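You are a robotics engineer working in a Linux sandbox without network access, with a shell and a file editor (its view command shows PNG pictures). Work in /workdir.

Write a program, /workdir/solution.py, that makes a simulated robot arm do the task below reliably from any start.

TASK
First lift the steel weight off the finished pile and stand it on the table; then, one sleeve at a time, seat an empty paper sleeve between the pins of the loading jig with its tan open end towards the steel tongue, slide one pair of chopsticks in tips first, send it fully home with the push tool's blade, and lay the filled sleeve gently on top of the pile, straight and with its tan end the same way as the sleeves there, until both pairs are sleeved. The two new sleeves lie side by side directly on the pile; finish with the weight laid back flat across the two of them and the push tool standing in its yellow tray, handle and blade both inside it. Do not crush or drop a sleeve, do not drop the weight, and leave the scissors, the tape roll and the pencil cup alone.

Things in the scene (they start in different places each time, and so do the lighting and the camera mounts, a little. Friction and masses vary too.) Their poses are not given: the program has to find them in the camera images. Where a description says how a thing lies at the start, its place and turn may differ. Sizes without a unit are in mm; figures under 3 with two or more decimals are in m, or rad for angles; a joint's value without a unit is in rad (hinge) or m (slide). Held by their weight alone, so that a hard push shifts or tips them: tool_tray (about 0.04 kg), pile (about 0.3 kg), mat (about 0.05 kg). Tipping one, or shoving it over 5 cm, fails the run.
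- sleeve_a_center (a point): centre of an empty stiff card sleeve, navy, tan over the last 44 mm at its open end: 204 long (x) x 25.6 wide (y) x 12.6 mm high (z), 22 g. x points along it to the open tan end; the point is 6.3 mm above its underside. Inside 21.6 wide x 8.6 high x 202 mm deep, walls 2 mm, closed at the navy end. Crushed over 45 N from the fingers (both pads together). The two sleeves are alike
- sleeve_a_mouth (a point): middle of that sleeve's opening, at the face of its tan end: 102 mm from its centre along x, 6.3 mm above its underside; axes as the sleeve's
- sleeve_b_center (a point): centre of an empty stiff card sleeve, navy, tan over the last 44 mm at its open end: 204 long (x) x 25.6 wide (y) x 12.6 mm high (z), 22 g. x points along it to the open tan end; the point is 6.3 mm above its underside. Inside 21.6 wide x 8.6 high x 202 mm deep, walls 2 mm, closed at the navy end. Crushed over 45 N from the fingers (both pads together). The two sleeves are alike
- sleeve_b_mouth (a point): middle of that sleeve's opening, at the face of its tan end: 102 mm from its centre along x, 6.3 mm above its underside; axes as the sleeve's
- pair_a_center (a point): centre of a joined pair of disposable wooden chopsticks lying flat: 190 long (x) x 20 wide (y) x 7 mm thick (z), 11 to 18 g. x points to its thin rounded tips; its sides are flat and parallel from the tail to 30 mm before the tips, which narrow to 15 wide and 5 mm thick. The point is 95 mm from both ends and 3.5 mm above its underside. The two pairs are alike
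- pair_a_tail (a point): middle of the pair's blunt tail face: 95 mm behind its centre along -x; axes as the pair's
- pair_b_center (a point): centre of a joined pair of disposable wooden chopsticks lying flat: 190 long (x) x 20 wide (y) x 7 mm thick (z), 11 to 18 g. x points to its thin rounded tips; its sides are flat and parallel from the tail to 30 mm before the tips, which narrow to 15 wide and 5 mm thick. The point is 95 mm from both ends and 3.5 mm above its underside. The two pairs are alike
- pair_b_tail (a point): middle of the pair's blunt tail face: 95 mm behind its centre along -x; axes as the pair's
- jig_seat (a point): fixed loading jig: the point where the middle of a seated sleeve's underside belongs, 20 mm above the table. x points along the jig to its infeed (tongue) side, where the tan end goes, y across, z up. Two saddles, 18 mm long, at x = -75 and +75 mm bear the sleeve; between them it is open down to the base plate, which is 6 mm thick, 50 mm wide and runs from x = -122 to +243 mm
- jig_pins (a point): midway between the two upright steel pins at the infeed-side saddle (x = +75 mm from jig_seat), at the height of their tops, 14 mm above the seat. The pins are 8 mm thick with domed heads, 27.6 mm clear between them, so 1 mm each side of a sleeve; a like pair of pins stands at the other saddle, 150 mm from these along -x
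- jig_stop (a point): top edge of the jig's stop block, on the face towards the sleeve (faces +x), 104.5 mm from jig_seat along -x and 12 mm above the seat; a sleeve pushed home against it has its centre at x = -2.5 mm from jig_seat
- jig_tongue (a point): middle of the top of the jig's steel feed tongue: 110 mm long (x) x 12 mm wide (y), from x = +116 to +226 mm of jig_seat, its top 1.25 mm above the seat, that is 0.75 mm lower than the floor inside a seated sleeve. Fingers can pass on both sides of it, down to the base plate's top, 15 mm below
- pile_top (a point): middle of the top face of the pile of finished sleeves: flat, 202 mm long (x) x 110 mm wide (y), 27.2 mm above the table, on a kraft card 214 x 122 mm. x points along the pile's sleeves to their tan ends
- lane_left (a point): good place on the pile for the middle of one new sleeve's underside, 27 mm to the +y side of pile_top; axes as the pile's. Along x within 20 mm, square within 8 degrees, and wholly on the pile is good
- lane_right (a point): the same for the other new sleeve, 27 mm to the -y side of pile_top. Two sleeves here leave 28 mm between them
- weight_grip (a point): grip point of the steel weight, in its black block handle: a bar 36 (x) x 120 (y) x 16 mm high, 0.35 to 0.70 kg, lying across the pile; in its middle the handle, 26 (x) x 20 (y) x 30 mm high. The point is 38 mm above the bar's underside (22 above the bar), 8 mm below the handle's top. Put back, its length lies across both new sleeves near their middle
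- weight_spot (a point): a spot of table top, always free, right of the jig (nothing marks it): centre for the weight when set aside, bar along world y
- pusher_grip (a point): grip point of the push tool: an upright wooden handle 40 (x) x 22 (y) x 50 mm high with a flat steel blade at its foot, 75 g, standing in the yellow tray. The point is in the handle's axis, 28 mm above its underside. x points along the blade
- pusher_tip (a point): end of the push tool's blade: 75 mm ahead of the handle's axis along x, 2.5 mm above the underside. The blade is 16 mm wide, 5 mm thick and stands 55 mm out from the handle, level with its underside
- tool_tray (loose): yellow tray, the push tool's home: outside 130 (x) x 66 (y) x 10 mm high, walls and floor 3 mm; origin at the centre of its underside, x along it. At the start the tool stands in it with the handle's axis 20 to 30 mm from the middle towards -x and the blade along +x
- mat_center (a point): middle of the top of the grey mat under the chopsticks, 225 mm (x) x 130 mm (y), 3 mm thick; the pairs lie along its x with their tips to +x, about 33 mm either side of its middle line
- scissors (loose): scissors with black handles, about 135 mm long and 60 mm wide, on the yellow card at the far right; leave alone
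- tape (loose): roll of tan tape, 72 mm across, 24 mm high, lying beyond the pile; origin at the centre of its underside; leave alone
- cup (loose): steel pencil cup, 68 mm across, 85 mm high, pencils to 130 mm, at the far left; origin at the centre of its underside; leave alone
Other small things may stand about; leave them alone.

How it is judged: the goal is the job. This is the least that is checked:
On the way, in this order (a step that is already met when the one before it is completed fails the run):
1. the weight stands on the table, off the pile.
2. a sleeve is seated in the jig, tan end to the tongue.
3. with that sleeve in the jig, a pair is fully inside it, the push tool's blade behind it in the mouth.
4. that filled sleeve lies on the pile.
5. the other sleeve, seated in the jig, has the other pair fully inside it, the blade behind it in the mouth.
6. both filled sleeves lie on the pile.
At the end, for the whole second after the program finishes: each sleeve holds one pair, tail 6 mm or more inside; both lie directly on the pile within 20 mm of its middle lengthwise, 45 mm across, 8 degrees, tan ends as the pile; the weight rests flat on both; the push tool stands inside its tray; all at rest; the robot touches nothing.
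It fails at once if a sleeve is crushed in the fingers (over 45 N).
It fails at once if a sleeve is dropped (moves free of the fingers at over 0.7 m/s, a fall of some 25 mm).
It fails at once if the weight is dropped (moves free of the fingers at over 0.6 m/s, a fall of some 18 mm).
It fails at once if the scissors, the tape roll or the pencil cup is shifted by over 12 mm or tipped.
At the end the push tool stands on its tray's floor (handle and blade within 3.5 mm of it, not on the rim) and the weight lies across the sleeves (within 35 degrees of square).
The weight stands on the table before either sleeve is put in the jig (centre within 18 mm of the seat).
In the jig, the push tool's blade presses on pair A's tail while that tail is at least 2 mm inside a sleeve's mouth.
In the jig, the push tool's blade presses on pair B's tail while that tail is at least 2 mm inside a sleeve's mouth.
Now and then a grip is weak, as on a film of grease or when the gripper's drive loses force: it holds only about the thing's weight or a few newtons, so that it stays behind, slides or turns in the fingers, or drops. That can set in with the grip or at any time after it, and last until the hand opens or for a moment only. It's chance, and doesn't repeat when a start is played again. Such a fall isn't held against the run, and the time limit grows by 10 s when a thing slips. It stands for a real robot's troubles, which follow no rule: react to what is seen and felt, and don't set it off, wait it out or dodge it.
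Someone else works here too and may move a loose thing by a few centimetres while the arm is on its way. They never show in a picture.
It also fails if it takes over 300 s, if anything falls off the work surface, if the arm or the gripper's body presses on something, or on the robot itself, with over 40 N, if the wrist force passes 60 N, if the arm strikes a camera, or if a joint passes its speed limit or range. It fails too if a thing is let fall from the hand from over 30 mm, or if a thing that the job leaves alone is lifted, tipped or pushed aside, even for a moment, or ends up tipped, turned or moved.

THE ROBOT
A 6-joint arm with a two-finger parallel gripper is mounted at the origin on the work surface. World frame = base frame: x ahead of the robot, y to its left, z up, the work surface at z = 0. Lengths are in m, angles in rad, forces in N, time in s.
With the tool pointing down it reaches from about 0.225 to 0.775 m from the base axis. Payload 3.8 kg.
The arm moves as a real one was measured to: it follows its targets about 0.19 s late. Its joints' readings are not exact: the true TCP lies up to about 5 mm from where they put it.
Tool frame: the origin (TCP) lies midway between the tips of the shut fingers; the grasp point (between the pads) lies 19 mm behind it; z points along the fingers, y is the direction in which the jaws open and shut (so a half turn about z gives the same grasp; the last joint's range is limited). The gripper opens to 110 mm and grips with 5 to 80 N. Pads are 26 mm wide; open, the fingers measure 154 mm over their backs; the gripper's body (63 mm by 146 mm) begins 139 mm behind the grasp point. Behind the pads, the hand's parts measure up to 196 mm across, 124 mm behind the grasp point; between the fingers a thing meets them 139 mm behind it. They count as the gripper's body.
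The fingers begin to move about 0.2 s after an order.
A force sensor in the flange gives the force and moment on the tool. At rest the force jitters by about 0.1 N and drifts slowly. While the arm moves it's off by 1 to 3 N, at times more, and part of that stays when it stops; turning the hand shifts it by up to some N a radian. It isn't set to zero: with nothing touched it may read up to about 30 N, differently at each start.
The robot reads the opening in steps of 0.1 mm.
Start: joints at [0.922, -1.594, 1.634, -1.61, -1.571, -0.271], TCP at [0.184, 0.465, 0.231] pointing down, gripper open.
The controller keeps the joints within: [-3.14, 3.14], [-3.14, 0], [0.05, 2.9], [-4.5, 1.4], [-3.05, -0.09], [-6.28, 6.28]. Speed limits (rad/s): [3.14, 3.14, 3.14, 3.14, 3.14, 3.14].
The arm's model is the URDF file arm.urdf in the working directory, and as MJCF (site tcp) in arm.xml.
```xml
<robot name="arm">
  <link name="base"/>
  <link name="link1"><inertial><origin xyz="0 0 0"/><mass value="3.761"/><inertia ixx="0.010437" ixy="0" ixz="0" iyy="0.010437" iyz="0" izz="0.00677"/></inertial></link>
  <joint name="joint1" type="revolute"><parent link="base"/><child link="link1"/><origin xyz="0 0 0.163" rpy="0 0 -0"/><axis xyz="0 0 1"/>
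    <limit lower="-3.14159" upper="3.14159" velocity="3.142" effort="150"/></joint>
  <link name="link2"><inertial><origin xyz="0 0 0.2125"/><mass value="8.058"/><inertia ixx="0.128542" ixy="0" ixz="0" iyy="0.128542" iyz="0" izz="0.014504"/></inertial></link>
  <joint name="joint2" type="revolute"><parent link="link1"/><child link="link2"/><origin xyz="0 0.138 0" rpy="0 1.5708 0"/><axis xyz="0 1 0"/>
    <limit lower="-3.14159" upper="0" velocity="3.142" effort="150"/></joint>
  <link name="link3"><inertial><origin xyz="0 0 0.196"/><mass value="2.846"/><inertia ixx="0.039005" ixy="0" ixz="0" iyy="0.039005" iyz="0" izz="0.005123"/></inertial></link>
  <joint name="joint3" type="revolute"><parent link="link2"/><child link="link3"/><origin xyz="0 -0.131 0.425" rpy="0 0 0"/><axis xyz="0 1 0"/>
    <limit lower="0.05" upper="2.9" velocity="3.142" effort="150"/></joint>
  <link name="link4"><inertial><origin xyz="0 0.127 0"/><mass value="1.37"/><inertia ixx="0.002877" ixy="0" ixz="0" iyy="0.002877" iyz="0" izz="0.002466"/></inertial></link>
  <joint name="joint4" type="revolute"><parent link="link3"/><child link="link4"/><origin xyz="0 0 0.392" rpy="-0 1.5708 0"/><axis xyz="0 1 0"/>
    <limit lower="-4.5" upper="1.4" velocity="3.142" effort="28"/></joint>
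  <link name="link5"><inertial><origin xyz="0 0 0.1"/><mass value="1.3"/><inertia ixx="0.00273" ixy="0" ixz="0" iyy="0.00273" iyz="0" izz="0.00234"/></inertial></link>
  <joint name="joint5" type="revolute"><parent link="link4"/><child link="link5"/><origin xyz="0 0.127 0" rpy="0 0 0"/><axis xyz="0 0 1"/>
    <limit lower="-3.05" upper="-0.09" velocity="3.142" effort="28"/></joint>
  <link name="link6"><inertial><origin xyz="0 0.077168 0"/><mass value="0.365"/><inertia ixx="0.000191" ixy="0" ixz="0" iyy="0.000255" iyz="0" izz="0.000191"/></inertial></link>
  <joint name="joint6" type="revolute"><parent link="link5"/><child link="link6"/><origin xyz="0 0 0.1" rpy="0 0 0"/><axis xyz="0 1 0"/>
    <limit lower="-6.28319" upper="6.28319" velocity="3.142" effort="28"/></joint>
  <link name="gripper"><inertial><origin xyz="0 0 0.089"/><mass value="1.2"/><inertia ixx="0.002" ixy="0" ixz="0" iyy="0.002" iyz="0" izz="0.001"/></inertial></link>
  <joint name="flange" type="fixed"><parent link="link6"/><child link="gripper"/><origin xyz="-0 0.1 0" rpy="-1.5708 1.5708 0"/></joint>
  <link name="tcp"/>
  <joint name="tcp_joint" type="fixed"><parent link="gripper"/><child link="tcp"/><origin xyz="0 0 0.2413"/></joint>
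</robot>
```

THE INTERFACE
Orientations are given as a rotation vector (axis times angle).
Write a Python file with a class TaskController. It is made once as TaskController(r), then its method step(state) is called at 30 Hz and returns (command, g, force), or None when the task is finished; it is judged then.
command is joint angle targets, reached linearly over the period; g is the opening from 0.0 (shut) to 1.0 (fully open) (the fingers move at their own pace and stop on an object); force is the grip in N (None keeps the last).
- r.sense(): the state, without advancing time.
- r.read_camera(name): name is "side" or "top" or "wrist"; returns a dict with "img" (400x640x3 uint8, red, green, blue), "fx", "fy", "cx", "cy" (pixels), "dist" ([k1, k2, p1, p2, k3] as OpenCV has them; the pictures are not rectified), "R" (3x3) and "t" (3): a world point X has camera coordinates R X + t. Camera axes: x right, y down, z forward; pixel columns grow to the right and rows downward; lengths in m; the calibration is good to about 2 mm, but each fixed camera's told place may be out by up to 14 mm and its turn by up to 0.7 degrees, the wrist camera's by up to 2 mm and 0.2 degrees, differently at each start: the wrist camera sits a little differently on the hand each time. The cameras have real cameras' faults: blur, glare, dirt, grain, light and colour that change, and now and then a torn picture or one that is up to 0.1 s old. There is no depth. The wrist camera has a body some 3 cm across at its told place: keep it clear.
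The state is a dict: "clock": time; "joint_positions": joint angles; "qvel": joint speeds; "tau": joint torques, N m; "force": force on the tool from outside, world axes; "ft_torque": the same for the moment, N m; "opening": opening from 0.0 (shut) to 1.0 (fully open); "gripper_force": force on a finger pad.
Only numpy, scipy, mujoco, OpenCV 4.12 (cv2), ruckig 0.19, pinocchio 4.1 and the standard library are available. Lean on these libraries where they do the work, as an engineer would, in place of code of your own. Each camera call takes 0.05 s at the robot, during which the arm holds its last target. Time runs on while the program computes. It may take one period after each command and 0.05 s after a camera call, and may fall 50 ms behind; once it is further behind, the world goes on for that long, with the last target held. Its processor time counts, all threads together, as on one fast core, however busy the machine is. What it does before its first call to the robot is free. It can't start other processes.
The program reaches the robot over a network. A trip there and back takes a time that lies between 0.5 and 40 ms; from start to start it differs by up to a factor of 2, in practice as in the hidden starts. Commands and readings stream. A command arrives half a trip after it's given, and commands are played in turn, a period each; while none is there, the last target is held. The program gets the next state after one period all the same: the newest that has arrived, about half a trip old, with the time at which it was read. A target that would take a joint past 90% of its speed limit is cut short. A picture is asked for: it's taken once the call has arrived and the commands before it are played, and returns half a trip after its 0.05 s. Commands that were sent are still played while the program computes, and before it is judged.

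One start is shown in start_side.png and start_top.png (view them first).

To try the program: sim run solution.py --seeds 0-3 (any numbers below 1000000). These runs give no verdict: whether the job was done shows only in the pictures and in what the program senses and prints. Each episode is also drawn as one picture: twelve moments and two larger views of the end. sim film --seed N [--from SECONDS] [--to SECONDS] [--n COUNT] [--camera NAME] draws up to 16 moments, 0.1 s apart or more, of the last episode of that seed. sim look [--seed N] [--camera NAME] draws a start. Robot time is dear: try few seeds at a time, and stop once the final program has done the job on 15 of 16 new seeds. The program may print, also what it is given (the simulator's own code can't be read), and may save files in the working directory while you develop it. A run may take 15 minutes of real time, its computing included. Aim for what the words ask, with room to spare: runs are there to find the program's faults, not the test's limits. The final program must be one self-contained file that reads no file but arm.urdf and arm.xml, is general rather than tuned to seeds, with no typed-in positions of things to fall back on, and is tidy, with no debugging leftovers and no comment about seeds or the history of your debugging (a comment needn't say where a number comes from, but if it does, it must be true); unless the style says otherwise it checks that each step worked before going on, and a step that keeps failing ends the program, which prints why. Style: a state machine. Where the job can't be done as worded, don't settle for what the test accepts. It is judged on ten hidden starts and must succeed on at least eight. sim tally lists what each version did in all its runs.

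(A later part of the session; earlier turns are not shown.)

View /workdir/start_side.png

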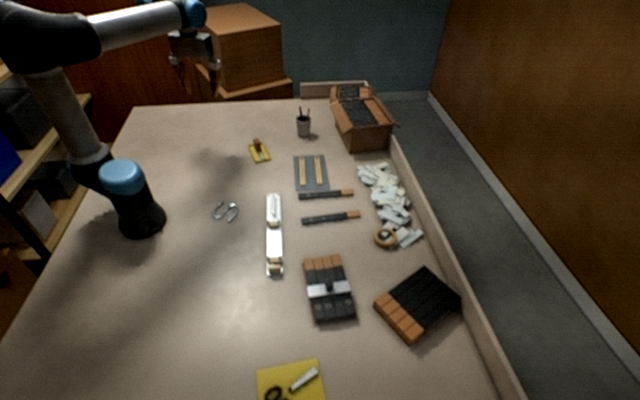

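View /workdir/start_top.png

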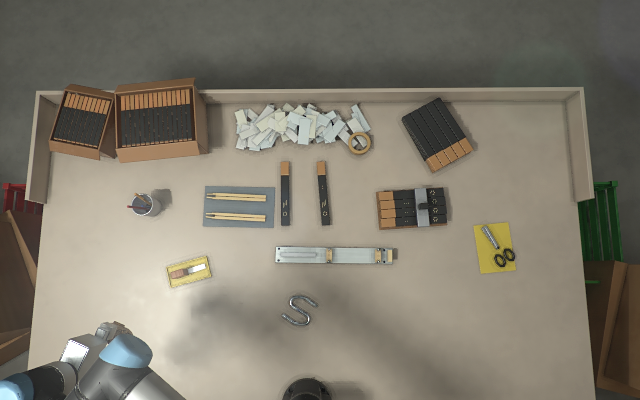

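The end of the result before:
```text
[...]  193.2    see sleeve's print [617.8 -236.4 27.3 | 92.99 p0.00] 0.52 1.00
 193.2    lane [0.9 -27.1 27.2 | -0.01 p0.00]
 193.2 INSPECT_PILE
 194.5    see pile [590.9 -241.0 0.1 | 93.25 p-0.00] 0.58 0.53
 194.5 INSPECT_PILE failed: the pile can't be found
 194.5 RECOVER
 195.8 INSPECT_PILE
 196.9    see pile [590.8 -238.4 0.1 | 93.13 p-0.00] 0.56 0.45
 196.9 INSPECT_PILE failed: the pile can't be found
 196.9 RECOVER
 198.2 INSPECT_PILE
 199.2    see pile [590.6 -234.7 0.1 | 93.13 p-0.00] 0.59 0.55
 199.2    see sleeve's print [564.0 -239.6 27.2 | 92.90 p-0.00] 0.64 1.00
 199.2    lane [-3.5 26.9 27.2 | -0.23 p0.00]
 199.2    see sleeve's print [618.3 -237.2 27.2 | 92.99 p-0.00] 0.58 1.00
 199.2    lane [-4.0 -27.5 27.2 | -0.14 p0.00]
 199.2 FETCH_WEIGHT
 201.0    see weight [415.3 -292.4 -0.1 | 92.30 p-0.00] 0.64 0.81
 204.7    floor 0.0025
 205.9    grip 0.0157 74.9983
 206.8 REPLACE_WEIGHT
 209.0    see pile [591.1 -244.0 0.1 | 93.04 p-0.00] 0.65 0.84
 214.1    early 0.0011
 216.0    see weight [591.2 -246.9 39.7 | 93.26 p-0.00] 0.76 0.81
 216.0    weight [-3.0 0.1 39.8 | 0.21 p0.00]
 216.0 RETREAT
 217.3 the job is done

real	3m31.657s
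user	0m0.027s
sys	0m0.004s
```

```bash
cd /workdir; grep -A8 -E "PICK_PAIR$|INSERT_PAIR$" /tmp/r_59742*.txt | head -90; grep -E "pair|grip|held|early" /tmp/r_10375*.txt;  python3 dev/show.py data/r_59742* pics 44 100 1.65; cp /tmp/a.png /tmp/b.png; python3 dev/show.py data/r_10375* pics 185 225 1.65
```

View /tmp/b.png

View /tmp/a.png

```text
  43.4 PICK_PAIR
  46.0    see pair [602.3 219.0 3.0 | -87.44 p0.00] 0.91 0.76
  48.8    floor 0.0036
  49.7    grip 0.0173 29.9998
  50.7    see pair [602.2 213.0 30.2 | -86.99 p0.00] 0.69 0.66
  50.7    held [-13.0 1.5 -0.8 | -179.55 p0.00]
  50.7 PICK_PAIR failed: the pair has shifted in the fingers
  50.7 RECOVER
  54.5    early -0.0000
  55.6 PICK_PAIR
  56.0    see pair [602.5 218.5 3.0 | -87.63 p0.00] 0.91 0.71
  59.0    floor 0.0036
  60.0    grip 0.0173 29.9997
  61.0    see pair [602.4 212.5 30.2 | -86.98 p0.00] 0.70 0.72
  61.0    held [-13.0 1.4 -0.8 | -179.36 p0.00]
  61.0 PICK_PAIR failed: the pair has shifted in the fingers
  61.0 RECOVER
  64.9    early -0.0008
  66.0 PICK_PAIR
  66.4    see pair [603.1 218.4 3.0 | -87.36 p0.00] 0.90 0.67
  69.4    floor 0.0034
  70.4    grip 0.0150 29.9997
  71.4    see pair [603.6 212.4 30.2 | -88.02 p0.00] 0.60 0.68
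  71.4    held [-13.0 0.9 -0.8 | 179.33 p0.00]
  71.4 PICK_PAIR failed: the pair has shifted in the fingers
  71.4 RECOVER
  75.2    early -0.0001
  76.3 PICK_PAIR
  76.7    see pair [602.4 219.6 3.0 | -87.64 p0.00] 0.91 0.73
  79.7    floor 0.0034
  80.7    grip 0.0150 29.9997
  81.6    see pair [602.4 215.7 30.2 | -87.24 p0.00] 0.64 0.69
  81.6    held [-11.0 1.3 -0.8 | -179.60 p0.00]
  81.6 INSERT_PAIR
  84.2    see pair [442.5 121.9 30.3 | -91.73 p0.00] 0.58 0.41
  84.2 INSERT_PAIR failed: the pair isn't lying level in the fingers
  84.2 RECOVER
  88.9    early 0.0010
  90.0 PICK_PAIR
  90.7    see pair [602.6 223.1 3.0 | -87.88 p0.00] 0.90 0.66
  93.4    floor 0.0033
  94.4    grip 0.0150 29.9997
  95.4    see pair [602.7 219.0 30.2 | -87.90 p0.00] 0.66 0.59
  95.4    held [-11.0 1.1 -0.8 | 179.99 p0.00]
  95.4 INSERT_PAIR
  98.0    see pair [443.6 121.9 30.3 | -93.47 p0.00] 0.60 0.61
  98.0    held [-19.0 1.3 -0.8 | -179.29 p0.00]
  98.0 INSERT_PAIR failed: the pair has shifted in the fingers
  98.0 RECOVER
 102.7    early 0.0009
 103.8 PICK_PAIR
 104.4    see pair [602.4 223.0 3.0 | -87.56 p0.00] 0.91 0.64
 107.2    floor 0.0035
 108.2    grip 0.0149 29.9996
 109.2    see pair [602.8 219.0 30.2 | -88.04 p0.00] 0.61 0.66
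 109.2    held [-11.0 0.8 -0.8 | 179.53 p0.00]
 109.2 INSERT_PAIR
 111.7    see pair [443.2 121.9 30.3 | -92.71 p0.00] 0.58 0.62
 111.7    held [-19.0 1.4 -0.8 | -178.99 p0.00]
 111.7 INSERT_PAIR failed: the pair has shifted in the fingers
 111.7 RECOVER
 116.4    early 0.0011
 117.5 PICK_PAIR
 118.1    see pair [602.1 223.0 3.0 | -86.98 p0.00] 0.91 0.69
 120.9    floor 0.0034
 122.0    grip 0.0199 0.2785
 122.4 PICK_PAIR failed: the load slipped out of the fingers
 122.4 RECOVER
 124.2    see pair [602.1 225.0 24.0 | 93.02 p0.00] 0.91 0.00
 128.6    see pair [604.3 223.7 4.0 | 93.00 p0.48] 0.80 0.96
 128.6    see pair [604.3 223.7 4.0 | 93.00 p0.48] 0.80 0.96
--
 128.6 PICK_PAIR
 130.3    see pair [604.1 224.0 3.0 | 93.01 p0.00] 0.95 0.95
 133.3    floor 0.0032
 134.3    grip 0.0150 29.9998
 135.3    see pair [604.1 223.5 30.2 | 93.10 p0.00] 0.70 1.00
 135.3    held [-6.6 1.0 -0.8 | -179.91 p0.00]
 135.3 INSERT_PAIR
 139.1    see pair [443.8 121.9 30.3 | -94.35 p0.00] 0.62 0.74
 139.1    held [-14.5 1.0 -0.8 | 179.94 p0.00]
 139.1 INSERT_PAIR failed: the pair has shifted in the fingers
 139.1 RECOVER
 143.8    early 0.0010
 144.9 PICK_PAIR
 145.4    see pair [602.4 219.5 3.0 | -87.54 p-0.00] 0.96 0.85
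 148.2    floor 0.0035
 149.1    grip 0.0149 29.9998
 150.1    see pair [602.3 218.9 30.2 | -87.58 p0.00] 0.67 0.94
 150.1    held [-7.6 1.2 -0.8 | 179.97 p0.00]
   0.0    see pair [542.0 282.0 3.0 | 94.90 p0.00] 0.95 1.00
   0.0    see pair [608.0 278.0 3.0 | 90.90 p0.00] 0.96 1.00
  11.6    grip 0.0174 74.9949
  18.3    early -0.0013
  34.5    grip 0.0234 14.6399
  35.7    held [-0.1 -1.4 -1.5 | -0.09 p0.00]
  37.9    held [-0.3 -1.3 -1.5 | -0.03 p0.00]
  41.8    early -0.0015
  47.2    see pair [551.6 272.2 3.0 | 94.70 p0.00] 0.91 0.80
  48.2    see pair [552.3 262.1 3.0 | 94.41 p0.00] 0.93 0.89
  52.0    grip 0.0173 29.9998
  53.0    see pair [551.3 271.9 30.2 | 94.32 p0.00] 0.69 0.83
  53.0    held [-16.9 -1.6 -0.8 | 179.91 p0.00]
  53.0 PICK_PAIR failed: the pair has shifted in the fingers
  56.8    early -0.0001
  58.3    see pair [552.1 262.5 3.0 | 94.27 p0.00] 0.93 0.82
  62.2    grip 0.0173 29.9998
  63.2    see pair [551.7 264.3 30.2 | 94.41 p0.00] 0.70 0.91
  63.2    held [-8.8 -1.6 -0.8 | -179.86 p0.00]
  67.2    see pair [434.7 183.3 30.3 | -86.31 p0.00] 0.65 0.91
  67.2    held [-7.5 -2.0 -0.8 | 179.61 p0.00]
  69.6    early 0.0001
  76.1    see pair [440.1 91.1 21.3 | -85.13 p-0.00] 0.94 0.81
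  83.5    grip 0.0196 69.9869
  84.5    held [4.1 -1.6 -24.0 | 179.42 p0.00]
  88.2    early -0.0009
 101.8    early 0.0009
 109.8    grip 0.0254 0.6125
 119.0    grip 0.0234 14.6641
 120.0    held [0.2 -1.2 -1.5 | 0.11 p0.00]
 125.2    early 0.0013
 135.7    grip 0.0234 14.0001
 136.9    held [0.0 -1.5 -1.5 | -0.17 p0.00]
 139.2    held [-0.4 -1.3 -1.5 | -0.05 p0.00]
 143.0    early -0.0013
 148.4    see pair [618.9 266.0 3.0 | 91.21 p0.00] 0.93 0.88
 150.4    see pair [618.5 262.0 3.0 | 91.37 p0.00] 0.93 0.86
 154.1    grip 0.0150 29.9997
 155.1    see pair [618.2 270.9 30.2 | 91.43 p0.00] 0.62 0.85
 155.1    held [-15.9 -1.5 -0.8 | -179.95 p0.00]
 155.1 PICK_PAIR failed: the pair has shifted in the fingers
 158.9    early -0.0001
 160.5    see pair [618.5 257.1 3.0 | 91.42 p0.00] 0.91 0.88
 164.4    grip 0.0150 29.9997
 165.4    see pair [618.3 261.6 30.2 | 91.43 p0.00] 0.66 0.97
 165.4    held [-11.5 -1.5 -0.8 | -179.99 p0.00]
 169.3    see pair [434.5 182.1 30.3 | -86.00 p0.00] 0.67 0.82
 169.3    held [-11.6 -1.6 -0.8 | 179.85 p0.00]
 171.6    early 0.0001
 178.2    see pair [440.7 92.1 21.3 | -85.56 p0.00] 0.93 0.74
 184.5    grip 0.0186 69.9962
 185.6    held [5.0 -1.4 -24.0 | 179.61 p0.00]
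 189.3    early -0.0013
 202.5    early 0.0012
 210.4    grip 0.0234 14.5287
 211.4    held [0.3 -1.2 -1.5 | 0.05 p0.00]
 216.3    early 0.0019
```

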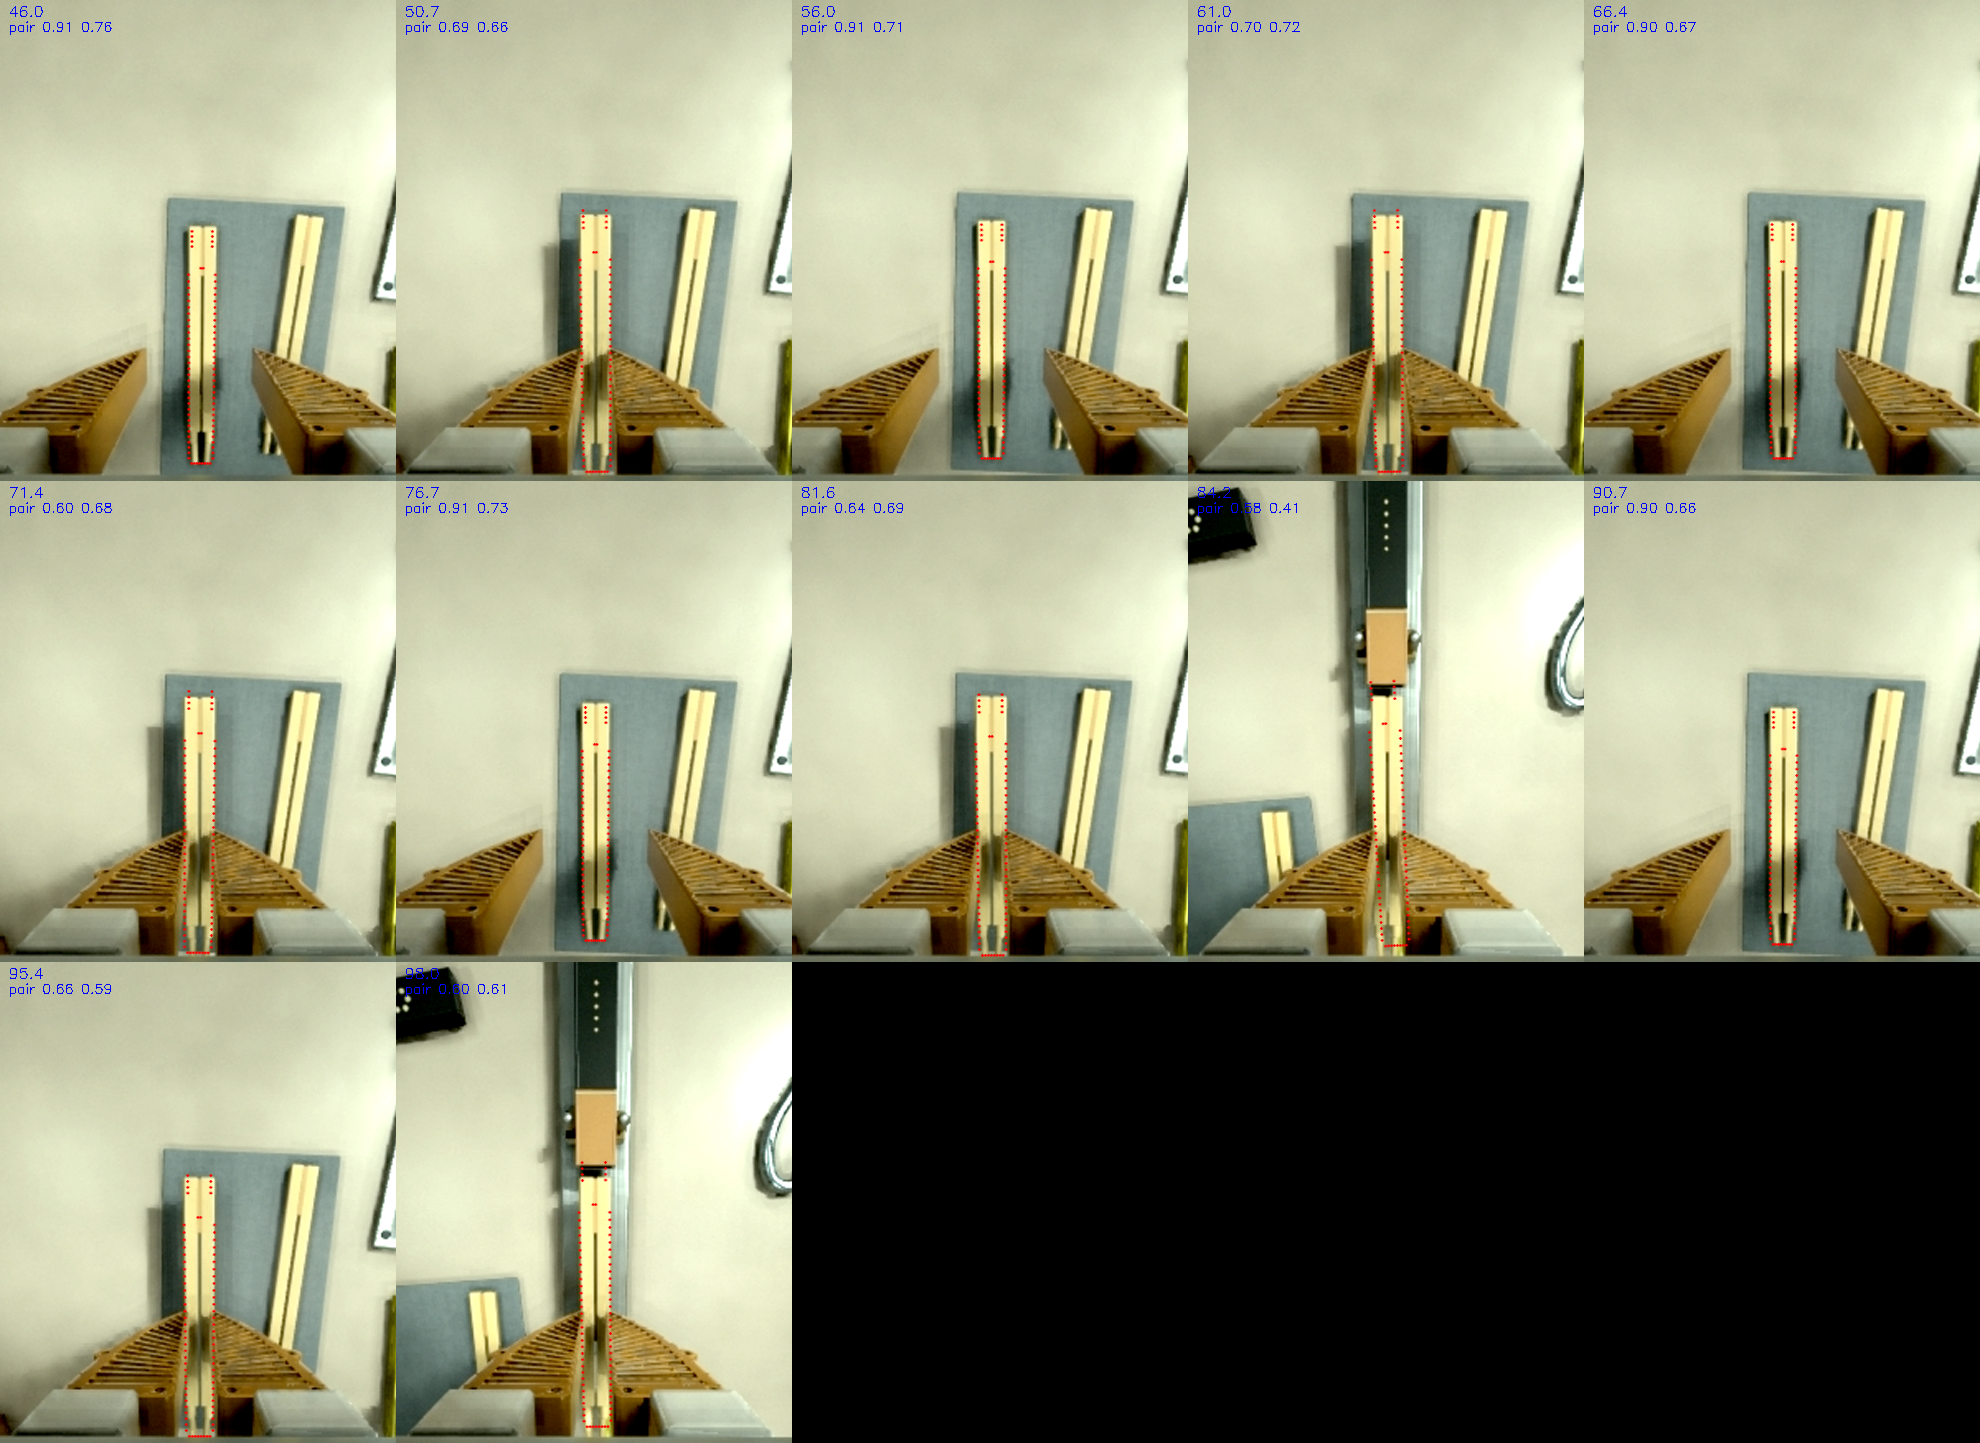

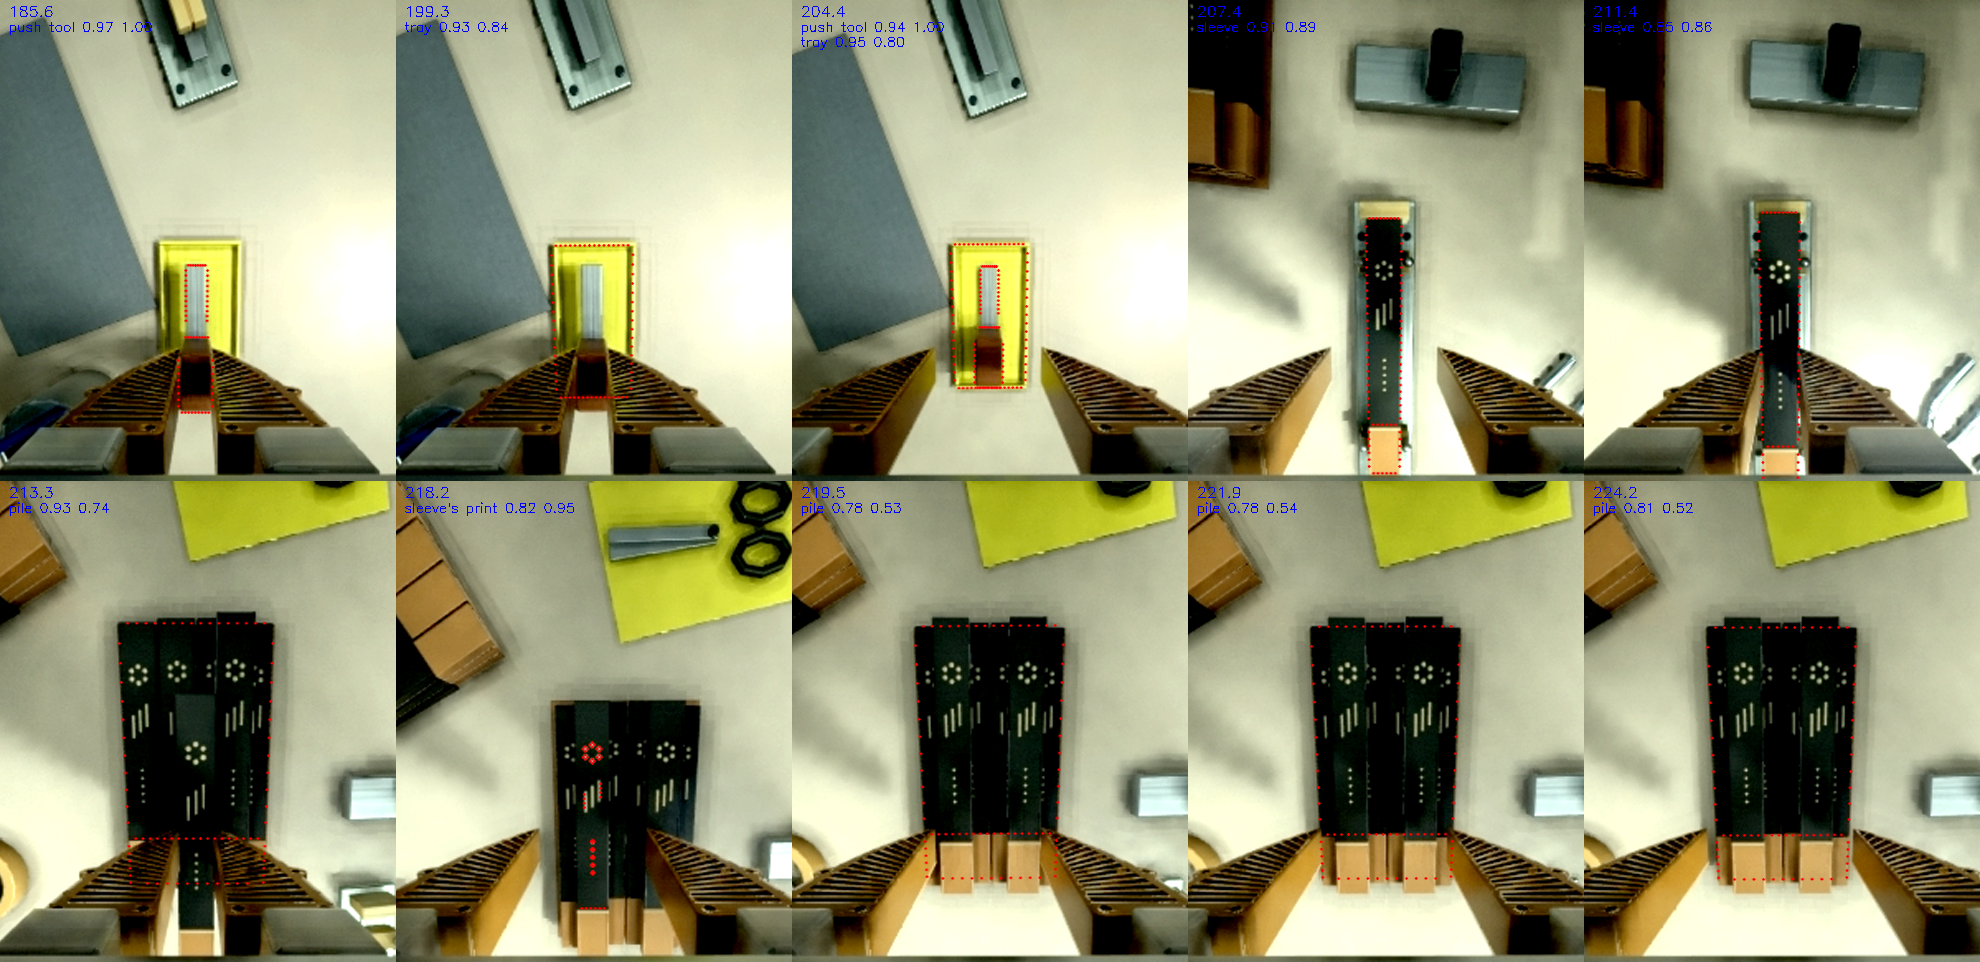

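```bash
cd /workdir; python3 dev/show.py data/r_40978* rows 47.0 50.8 2; python3 dev/show.py data/r_40978* rows 59.6 60.6 1;  python3 dev/show.py data/r_40978* rows 91.5 94 2
```

```text
47.01 p 458.0 -76.1 51.11 tg 458.1 -76.2 50.78 F   0.0   0.0   0.0 M  0.00  0.00  0.00 o 23.1 g 14.0
47.08 p 458.1 -76.2 51.12 tg 458.1 -76.2 49.54 F  -0.1  -0.1   0.2 M  0.01 -0.01 -0.01 o 23.1 g 14.0
47.14 p 458.1 -76.2 50.98 tg 458.2 -76.2 49.16 F  -0.1   0.2   0.6 M  0.01 -0.00  0.00 o 23.1 g 14.0
47.21 p 458.1 -76.2 50.47 tg 458.2 -76.2 49.16 F  -0.3   0.3  -0.3 M  0.02  0.00 -0.00 o 23.1 g 14.0
47.27 p 458.1 -76.2 49.92 tg 458.2 -76.2 49.16 F  -0.6   0.6   0.2 M  0.03  0.01 -0.00 o 23.1 g 14.0
47.34 p 458.1 -76.2 49.56 tg 458.2 -76.2 49.16 F  -0.5   0.2   0.4 M  0.02  0.01  0.01 o 23.1 g 14.0
47.41 p 458.1 -76.2 49.34 tg 458.2 -76.2 49.16 F  -0.4   0.1   0.5 M  0.00  0.02  0.01 o 23.1 g 14.0
47.48 p 458.1 -76.2 49.24 tg 458.2 -76.2 49.16 F  -0.6  -0.0   0.3 M  0.00  0.02  0.01 o 23.1 g 14.0
47.54 p 458.2 -76.2 49.20 tg 458.2 -76.2 49.16 F  -0.5   0.0   0.1 M -0.00  0.02  0.01 o 23.1 g 14.0
47.61 p 458.1 -76.2 49.18 tg 458.2 -76.2 49.11 F  -0.6   0.1   0.0 M  0.00  0.01 -0.00 o 23.1 g 14.0
47.67 p 458.2 -76.2 49.17 tg 458.2 -76.2 48.06 F  -0.3  -0.0   0.2 M  0.00  0.01 -0.00 o 23.1 g 14.0
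47.74 p 458.2 -76.2 49.10 tg 458.2 -76.2 46.39 F  -0.5   0.1   0.4 M  0.02  0.01 -0.00 o 23.1 g 14.0
47.81 p 458.2 -76.2 48.72 tg 458.2 -76.2 44.73 F  -0.0  -0.3   0.4 M  0.00  0.01  0.01 o 23.1 g 14.0
47.88 p 458.2 -76.2 47.79 tg 458.2 -76.2 43.06 F   0.3   0.9   0.4 M  0.02  0.01  0.00 o 23.1 g 14.0
47.94 p 458.2 -76.2 46.55 tg 458.2 -76.2 41.39 F   0.7   0.3   0.3 M  0.02 -0.01 -0.00 o 23.1 g 14.0
48.01 p 458.2 -76.2 45.09 tg 458.2 -76.2 39.73 F  -0.4   0.3   0.2 M  0.01 -0.02  0.00 o 23.1 g 14.0
48.08 p 458.2 -76.2 43.55 tg 458.2 -76.2 38.06 F  -0.7   0.2  -0.0 M  0.00  0.01 -0.01 o 23.1 g 14.0
48.14 p 458.2 -76.2 41.92 tg 458.2 -76.2 36.57 F  -0.8   0.1  -0.1 M  0.01  0.03  0.01 o 23.1 g 14.0
48.21 p 458.2 -76.2 40.31 tg 458.2 -76.2 36.26 F  -0.2  -0.1   0.3 M  0.01  0.02 -0.00 o 23.1 g 14.0
48.27 p 458.1 -76.2 38.75 tg 458.2 -76.2 36.26 F  -0.9  -0.2  -0.0 M  0.00  0.01 -0.00 o 23.1 g 14.0
48.34 p 458.1 -76.2 37.59 tg 458.2 -76.2 36.26 F  -0.2   0.1  -0.2 M  0.01  0.02  0.01 o 23.1 g 14.0
48.41 p 458.1 -76.2 36.95 tg 458.2 -76.2 36.26 F  -0.0   0.5  -0.0 M  0.02 -0.01  0.00 o 23.1 g 14.0
48.48 p 458.1 -76.2 36.61 tg 458.2 -76.2 36.26 F  -0.1   0.1   0.1 M  0.01 -0.00 -0.02 o 23.1 g 14.0
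48.54 p 458.1 -76.2 36.42 tg 458.2 -76.2 36.26 F  -0.5   0.1   0.3 M  0.00 -0.00 -0.00 o 23.1 g 14.0
48.61 p 458.1 -76.2 36.34 tg 458.2 -76.2 36.26 F  -0.3  -0.1   0.3 M  0.01  0.01 -0.00 o 23.1 g 14.0
48.67 p 458.1 -76.2 36.29 tg 458.2 -76.2 36.26 F  -0.2  -0.0   0.3 M  0.01  0.02 -0.00 o 23.1 g 14.0
48.74 p 458.1 -76.2 36.26 tg 458.2 -76.2 36.21 F  -0.2   0.2   0.3 M  0.01  0.02  0.00 o 23.1 g 14.0
48.81 p 458.1 -76.2 36.23 tg 458.2 -76.2 35.16 F  -0.4   0.2   0.3 M  0.01  0.00  0.00 o 23.1 g 14.0
48.88 p 458.1 -76.2 36.18 tg 458.2 -76.2 33.49 F  -0.5   0.3   0.4 M  0.02  0.01 -0.00 o 23.1 g 14.0
48.94 p 458.2 -76.2 35.79 tg 458.2 -76.2 31.83 F  -0.1   0.1   0.1 M  0.01  0.00 -0.01 o 23.1 g 14.0
49.01 p 458.2 -76.2 34.92 tg 458.2 -76.2 30.16 F   0.1  -0.1   0.9 M  0.02  0.01 -0.01 o 23.1 g 14.0
49.08 p 458.2 -76.2 33.63 tg 458.2 -76.2 28.60 F  -0.1  -0.8   0.8 M  0.01  0.01  0.01 o 23.1 g 14.0
49.14 p 458.2 -76.2 32.20 tg 458.2 -76.2 28.16 F  -1.4   0.8   0.5 M  0.01  0.03 -0.01 o 23.1 g 14.0
49.21 p 458.1 -76.2 30.69 tg 458.2 -76.2 28.16 F  -0.6   0.9   0.5 M  0.02  0.02  0.01 o 23.1 g 14.0
49.27 p 458.1 -76.2 29.56 tg 458.2 -76.2 28.16 F  -0.6   0.4  -0.1 M  0.01  0.01 -0.00 o 23.1 g 14.0
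49.34 p 458.1 -76.2 28.89 tg 458.2 -76.2 28.16 F  -0.3   0.4   0.5 M  0.00  0.01 -0.00 o 23.1 g 14.0
49.41 p 458.1 -76.2 28.53 tg 458.2 -76.2 28.16 F  -0.2  -0.1   0.1 M  0.01  0.00 -0.01 o 23.1 g 14.0
49.48 p 458.1 -76.2 28.33 tg 458.2 -76.2 28.16 F  -0.2   0.0  -0.1 M  0.01  0.00  0.00 o 23.1 g 14.0
49.54 p 458.1 -76.2 28.24 tg 458.2 -76.2 28.16 F  -0.4   0.1   0.1 M  0.01  0.01 -0.00 o 23.1 g 14.0
49.61 p 458.2 -76.2 28.19 tg 458.2 -76.2 28.16 F  -0.1   0.2   0.2 M  0.01  0.00 -0.00 o 23.1 g 14.0
49.67 p 458.1 -76.2 28.16 tg 458.2 -76.2 28.11 F   0.0   0.1  -0.2 M  0.01 -0.00 -0.00 o 23.1 g 14.0
49.74 p 458.1 -76.2 28.14 tg 458.2 -76.2 27.73 F  -0.2   0.1  -0.2 M  0.01  0.01  0.00 o 23.1 g 14.0
49.81 p 458.2 -76.2 28.12 tg 458.2 -76.2 27.33 F  -0.1  -0.1  -0.0 M  0.00 -0.00 -0.01 o 23.1 g 14.0
49.88 p 458.1 -76.2 27.94 tg 458.2 -76.2 26.93 F  -0.3  -0.1   0.0 M -0.00 -0.00 -0.00 o 23.1 g 14.0
49.94 p 458.2 -76.2 27.69 tg 458.2 -76.2 26.53 F  -0.2  -0.1   0.1 M -0.00 -0.01  0.01 o 23.1 g 14.0
50.01 p 458.1 -76.2 27.38 tg 458.2 -76.2 26.13 F  -0.1   0.2   0.2 M  0.00  0.01  0.00 o 23.1 g 14.0
50.08 p 458.2 -76.2 27.02 tg 458.2 -76.2 25.73 F   0.2   0.1  -0.2 M  0.01 -0.00  0.00 o 23.1 g 14.0
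50.14 p 458.2 -76.2 26.65 tg 458.2 -76.2 25.33 F  -0.2   0.2   0.4 M -0.00 -0.01  0.00 o 23.1 g 14.0
50.21 p 458.2 -76.2 26.27 tg 458.2 -76.2 24.93 F  -0.4   0.3   0.6 M  0.02  0.02 -0.00 o 23.1 g 14.0
50.27 p 458.2 -76.2 25.98 tg 458.2 -76.2 26.09 F  -1.8   0.9   6.1 M  0.24  0.54  0.00 o 23.2 g 14.0
50.34 p 458.3 -76.3 25.90 tg 458.2 -76.2 26.09 F  -2.2   1.1   7.8 M  0.30  0.66 -0.01 o 23.2 g 14.0
50.41 p 458.3 -76.3 26.02 tg 458.2 -76.2 26.09 F  -1.2   0.6   4.7 M  0.19  0.34 -0.00 o 23.2 g 14.0
50.48 p 458.3 -76.2 26.07 tg 458.2 -76.2 26.09 F  -0.2   0.1   0.5 M -0.01 -0.05 -0.00 o 26.2 g 0.0
50.54 p 458.2 -76.2 26.02 tg 458.2 -76.2 26.09 F  -0.5   0.2  -0.1 M  0.01  0.01 -0.00 o 36.1 g 0.0
50.61 p 458.2 -76.2 26.06 tg 458.2 -76.2 26.09 F  -0.4   0.3   0.1 M  0.02  0.00 -0.00 o 38.7 g 0.0
50.67 p 458.2 -76.2 26.04 tg 458.2 -76.2 26.09 F  -0.4   0.5  -0.0 M  0.02 -0.00 -0.01 o 39.4 g 0.0
50.74 p 458.2 -76.2 26.07 tg 458.2 -76.2 26.09 F  -0.2   0.4   0.1 M  0.01  0.01  0.00 o 39.5 g 0.0
59.60 p 619.8 307.8 6.49 tg 619.7 307.8 7.09 F   0.0   0.0   0.0 M  0.00  0.00  0.00 o 38.0 g 1.6
59.63 p 619.8 307.9 6.40 tg 619.6 307.8 7.43 F   0.1   0.2   0.2 M -0.01  0.03  0.01 o 38.0 g 1.9
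59.67 p 619.8 307.9 6.33 tg 619.6 307.8 7.56 F   0.0   0.3   0.3 M -0.01  0.04  0.01 o 38.0 g 1.9
59.70 p 619.8 307.8 6.48 tg 619.6 307.8 7.57 F   0.5   0.4  -0.8 M -0.01  0.02  0.01 o 38.0 g 1.5
59.73 p 619.8 307.9 6.67 tg 619.6 307.8 7.57 F   0.4   0.1  -1.6 M -0.01  0.02  0.01 o 38.0 g 1.1
59.77 p 619.7 307.8 6.86 tg 619.6 307.8 7.57 F   0.2   0.2  -2.4 M  0.00 -0.01 -0.00 o 38.0 g 0.7
59.80 p 619.7 307.9 7.02 tg 619.6 307.8 7.57 F  -0.1   0.0  -3.0 M  0.02 -0.08  0.00 o 38.0 g 0.4
59.83 p 619.7 307.8 7.19 tg 619.6 307.8 7.57 F   0.6  -0.0  -3.3 M  0.04 -0.15  0.00 o 38.0 g 0.2
59.87 p 619.6 307.8 7.23 tg 619.6 307.8 7.57 F   0.9   0.3  -3.5 M  0.04 -0.15 -0.01 o 38.0 g 0.1
59.90 p 619.7 307.8 7.35 tg 619.6 307.8 7.57 F   0.9  -0.0  -3.6 M  0.04 -0.18  0.01 o 38.0 g 0.0
59.93 p 619.7 307.8 7.42 tg 619.6 307.8 7.57 F   0.9   0.0  -3.7 M  0.05 -0.20  0.00 o 38.0 g 0.0
59.97 p 619.7 307.8 7.44 tg 619.6 307.8 7.57 F   0.9  -0.1  -3.7 M  0.05 -0.21  0.00 o 38.0 g 0.0
60.00 p 619.6 307.8 7.46 tg 619.6 307.8 7.57 F   1.0   0.0  -3.8 M  0.05 -0.20  0.00 o 35.0 g 0.0
60.03 p 619.6 307.9 7.52 tg 619.6 307.8 7.57 F   1.0   0.1  -3.9 M  0.05 -0.20 -0.01 o 29.5 g 0.0
60.07 p 619.6 307.8 7.52 tg 619.6 307.8 7.57 F   1.1  -0.1  -4.0 M  0.04 -0.20 -0.00 o 26.3 g 0.0
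60.10 p 619.6 307.8 7.52 tg 619.6 307.8 7.57 F   1.0  -0.1  -3.8 M  0.05 -0.19  0.01 o 24.2 g 0.0
60.13 p 619.6 307.8 7.52 tg 619.6 307.8 7.57 F   1.2   0.0  -4.0 M  0.04 -0.20  0.01 o 22.7 g 0.0
60.17 p 619.6 307.8 7.54 tg 619.6 307.8 7.57 F   1.1  -0.1  -3.9 M  0.05 -0.19 -0.00 o 21.4 g 0.0
60.20 p 619.6 307.8 7.55 tg 619.6 307.8 7.57 F   1.2   0.3  -3.8 M  0.05 -0.20  0.01 o 20.3 g 0.0
60.23 p 619.6 307.8 7.57 tg 619.6 307.8 7.57 F   1.0   0.3  -3.9 M  0.05 -0.19  0.01 o 19.3 g 2.5
60.27 p 619.6 307.8 7.57 tg 619.6 307.8 7.57 F   1.2   0.1  -3.8 M  0.05 -0.20  0.00 o 18.2 g 6.6
60.30 p 619.6 307.8 7.53 tg 619.6 307.8 7.57 F   1.0   0.3  -3.7 M  0.05 -0.20  0.01 o 17.4 g 12.5
60.33 p 619.6 307.8 7.57 tg 619.6 307.8 7.57 F   1.2   0.0  -3.8 M  0.06 -0.19  0.00 o 16.5 g 19.7
60.37 p 619.6 307.8 7.56 tg 619.6 307.8 7.57 F   1.0   0.3  -4.0 M  0.06 -0.19  0.00 o 15.1 g 30.1
60.40 p 619.6 307.8 7.58 tg 619.6 307.8 7.57 F   0.9   0.1  -3.9 M  0.05 -0.20  0.01 o 15.0 g 30.0
60.43 p 619.6 307.8 7.57 tg 619.6 307.8 7.57 F   1.1   0.1  -3.9 M  0.04 -0.20  0.01 o 15.0 g 30.0
60.47 p 619.6 307.8 7.58 tg 619.6 307.8 7.57 F   0.8   0.2  -4.0 M  0.05 -0.20  0.00 o 15.0 g 30.0
60.50 p 619.6 307.8 7.54 tg 619.6 307.8 7.57 F   1.0   0.3  -4.0 M  0.05 -0.20  0.01 o 15.0 g 30.0
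60.53 p 619.6 307.8 7.55 tg 619.6 307.8 7.62 F   1.1   0.0  -4.0 M  0.04 -0.19  0.00 o 15.0 g 30.0
60.57 p 619.6 307.8 7.51 tg 619.6 307.8 7.96 F   1.0   0.1  -4.0 M  0.05 -0.20  0.00 o 15.0 g 30.0
60.60 p 619.6 307.8 7.56 tg 619.6 307.8 8.90 F   1.0   0.1  -4.0 M  0.05 -0.20  0.00 o 15.0 g 30.0
91.50 p 471.6 97.1 51.74 tg 471.6 95.3 51.82 F   0.0   0.0   0.0 M  0.00  0.00  0.00 o 18.3 g 70.0
91.57 p 471.6 96.6 51.76 tg 471.5 94.8 51.82 F   0.3  -0.0  -0.3 M -0.00 -0.02 -0.00 o 18.3 g 70.0
91.63 p 471.6 96.0 51.77 tg 471.5 94.3 51.82 F  -0.0  -0.2   0.1 M -0.01 -0.02 -0.00 o 18.3 g 70.0
91.70 p 471.5 95.5 51.77 tg 471.4 93.7 51.82 F  -0.1  -0.0   0.1 M -0.00 -0.01 -0.01 o 18.3 g 70.0
91.77 p 471.5 95.0 51.76 tg 471.4 93.2 51.82 F   0.2  -0.1  -0.1 M -0.00 -0.04 -0.01 o 18.3 g 70.0
91.83 p 471.4 94.5 51.76 tg 471.4 92.7 51.82 F   0.3  -0.6  -0.0 M -0.01 -0.02  0.01 o 18.3 g 70.0
91.90 p 471.4 93.9 51.77 tg 471.3 92.1 51.82 F   0.1  -0.4  -0.9 M -0.02 -0.02  0.00 o 18.3 g 70.0
91.97 p 471.4 93.4 51.76 tg 471.3 91.6 51.82 F  -0.2  -0.0  -0.7 M -0.00 -0.02 -0.01 o 18.3 g 70.0
92.03 p 471.3 92.9 51.80 tg 471.2 91.1 51.82 F   0.7  -0.3  -0.4 M  0.00 -0.04 -0.00 o 18.3 g 70.0
92.10 p 471.3 92.3 51.74 tg 471.2 90.5 51.82 F   0.1   0.2  -0.4 M  0.01 -0.04 -0.01 o 18.3 g 70.0
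92.17 p 471.2 91.8 51.75 tg 471.2 90.0 51.82 F   0.3   0.4  -0.2 M  0.01 -0.03 -0.01 o 18.3 g 70.0
92.23 p 471.2 91.3 51.77 tg 471.1 89.5 51.82 F   0.8   0.4  -0.1 M  0.01 -0.03 -0.00 o 18.3 g 70.0
92.30 p 471.1 90.7 51.77 tg 471.1 88.9 51.82 F   0.3   0.6  -0.2 M  0.02 -0.04 -0.00 o 18.3 g 70.0
92.37 p 471.1 90.2 51.75 tg 471.0 88.4 51.82 F  -0.3   0.3  -0.1 M  0.00 -0.03 -0.00 o 18.3 g 70.0
92.43 p 471.1 89.7 51.78 tg 471.0 87.9 51.82 F   0.2   0.1  -0.8 M  0.00 -0.03  0.01 o 18.3 g 70.0
92.50 p 471.0 89.1 51.75 tg 471.0 87.3 51.82 F   0.2   0.0  -0.6 M -0.01 -0.02 -0.01 o 18.3 g 70.0
92.57 p 471.0 88.6 51.75 tg 470.9 86.8 51.82 F   0.3   0.0  -0.4 M -0.01 -0.02  0.00 o 18.3 g 70.0
92.63 p 471.0 88.1 51.77 tg 470.9 86.3 51.82 F   0.1  -0.1  -0.1 M -0.01 -0.02 -0.01 o 18.3 g 70.0
92.70 p 470.9 87.5 51.76 tg 470.8 85.7 51.82 F   0.2   0.0  -0.6 M -0.01 -0.01  0.00 o 18.3 g 70.0
92.77 p 470.9 87.0 51.77 tg 470.8 85.2 51.82 F   0.3  -0.0  -0.3 M -0.00 -0.02  0.00 o 18.3 g 70.0
92.83 p 470.8 86.5 51.75 tg 470.7 84.7 51.82 F   0.1  -0.0  -0.3 M -0.01 -0.02 -0.00 o 18.3 g 70.0
92.90 p 470.8 85.9 51.75 tg 470.7 84.1 51.82 F  -0.0  -0.1  -0.2 M -0.01 -0.02 -0.00 o 18.3 g 70.0
92.97 p 470.7 85.4 51.75 tg 470.7 83.6 51.82 F  -0.2  -0.3  -0.0 M -0.01 -0.02  0.00 o 18.3 g 70.0
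93.03 p 470.7 84.9 51.77 tg 470.6 83.1 51.82 F   0.1   0.2   0.2 M  0.01 -0.03  0.00 o 18.3 g 70.0
93.10 p 470.7 84.3 51.76 tg 470.6 82.5 51.82 F   0.1  -0.4  -0.7 M  0.01 -0.02 -0.00 o 18.3 g 70.0
93.17 p 470.6 83.8 51.77 tg 470.5 82.0 51.82 F   0.5   0.1  -0.6 M  0.01 -0.03  0.00 o 18.3 g 70.0
93.23 p 470.6 83.3 51.75 tg 470.5 81.5 51.82 F   0.4  -0.0  -0.3 M  0.01 -0.03 -0.01 o 18.3 g 70.0
93.30 p 470.6 82.7 51.77 tg 470.5 80.9 51.82 F   0.3  -0.1  -0.4 M  0.02 -0.04 -0.01 o 18.3 g 70.0
93.37 p 470.5 82.2 51.76 tg 470.4 80.4 51.82 F  -0.0   0.4  -0.4 M  0.03 -0.02 -0.00 o 18.3 g 70.0
93.43 p 470.5 81.8 51.77 tg 470.4 79.9 51.82 F   0.1   2.1  -0.4 M  0.59 -0.05 -0.00 o 18.3 g 70.0
93.50 p 470.5 81.4 51.80 tg 470.3 79.3 51.82 F   0.0   3.7  -0.1 M  1.15 -0.09 -0.01 o 18.3 g 70.0
93.57 p 470.5 81.1 51.82 tg 470.5 81.8 51.80 F   0.2   5.1   0.6 M  1.74 -0.14 -0.02 o 18.3 g 70.0
93.63 p 470.4 81.0 51.85 tg 470.7 84.5 51.81 F   0.4   4.6   0.2 M  1.68 -0.17 -0.01 o 18.3 g 70.0
93.70 p 470.4 81.4 51.77 tg 471.1 89.4 51.81 F   0.3   2.2  -0.6 M  0.85 -0.08 -0.01 o 18.3 g 70.0
93.77 p 470.5 82.5 51.75 tg 471.5 94.8 51.81 F   0.3  -0.8  -0.4 M -0.15 -0.02 -0.01 o 18.3 g 70.0
93.83 p 470.7 85.2 51.77 tg 471.9 100.1 51.82 F   0.1  -1.4  -0.4 M -0.12 -0.03  0.01 o 18.3 g 70.0
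93.90 p 471.0 89.0 51.77 tg 472.3 105.4 51.82 F   0.1  -1.5  -0.2 M -0.07 -0.00  0.01 o 18.3 g 70.0
93.97 p 471.4 93.6 51.77 tg 472.6 109.5 51.82 F   0.2  -1.3  -0.9 M -0.07 -0.03  0.00 o 18.3 g 70.0
```

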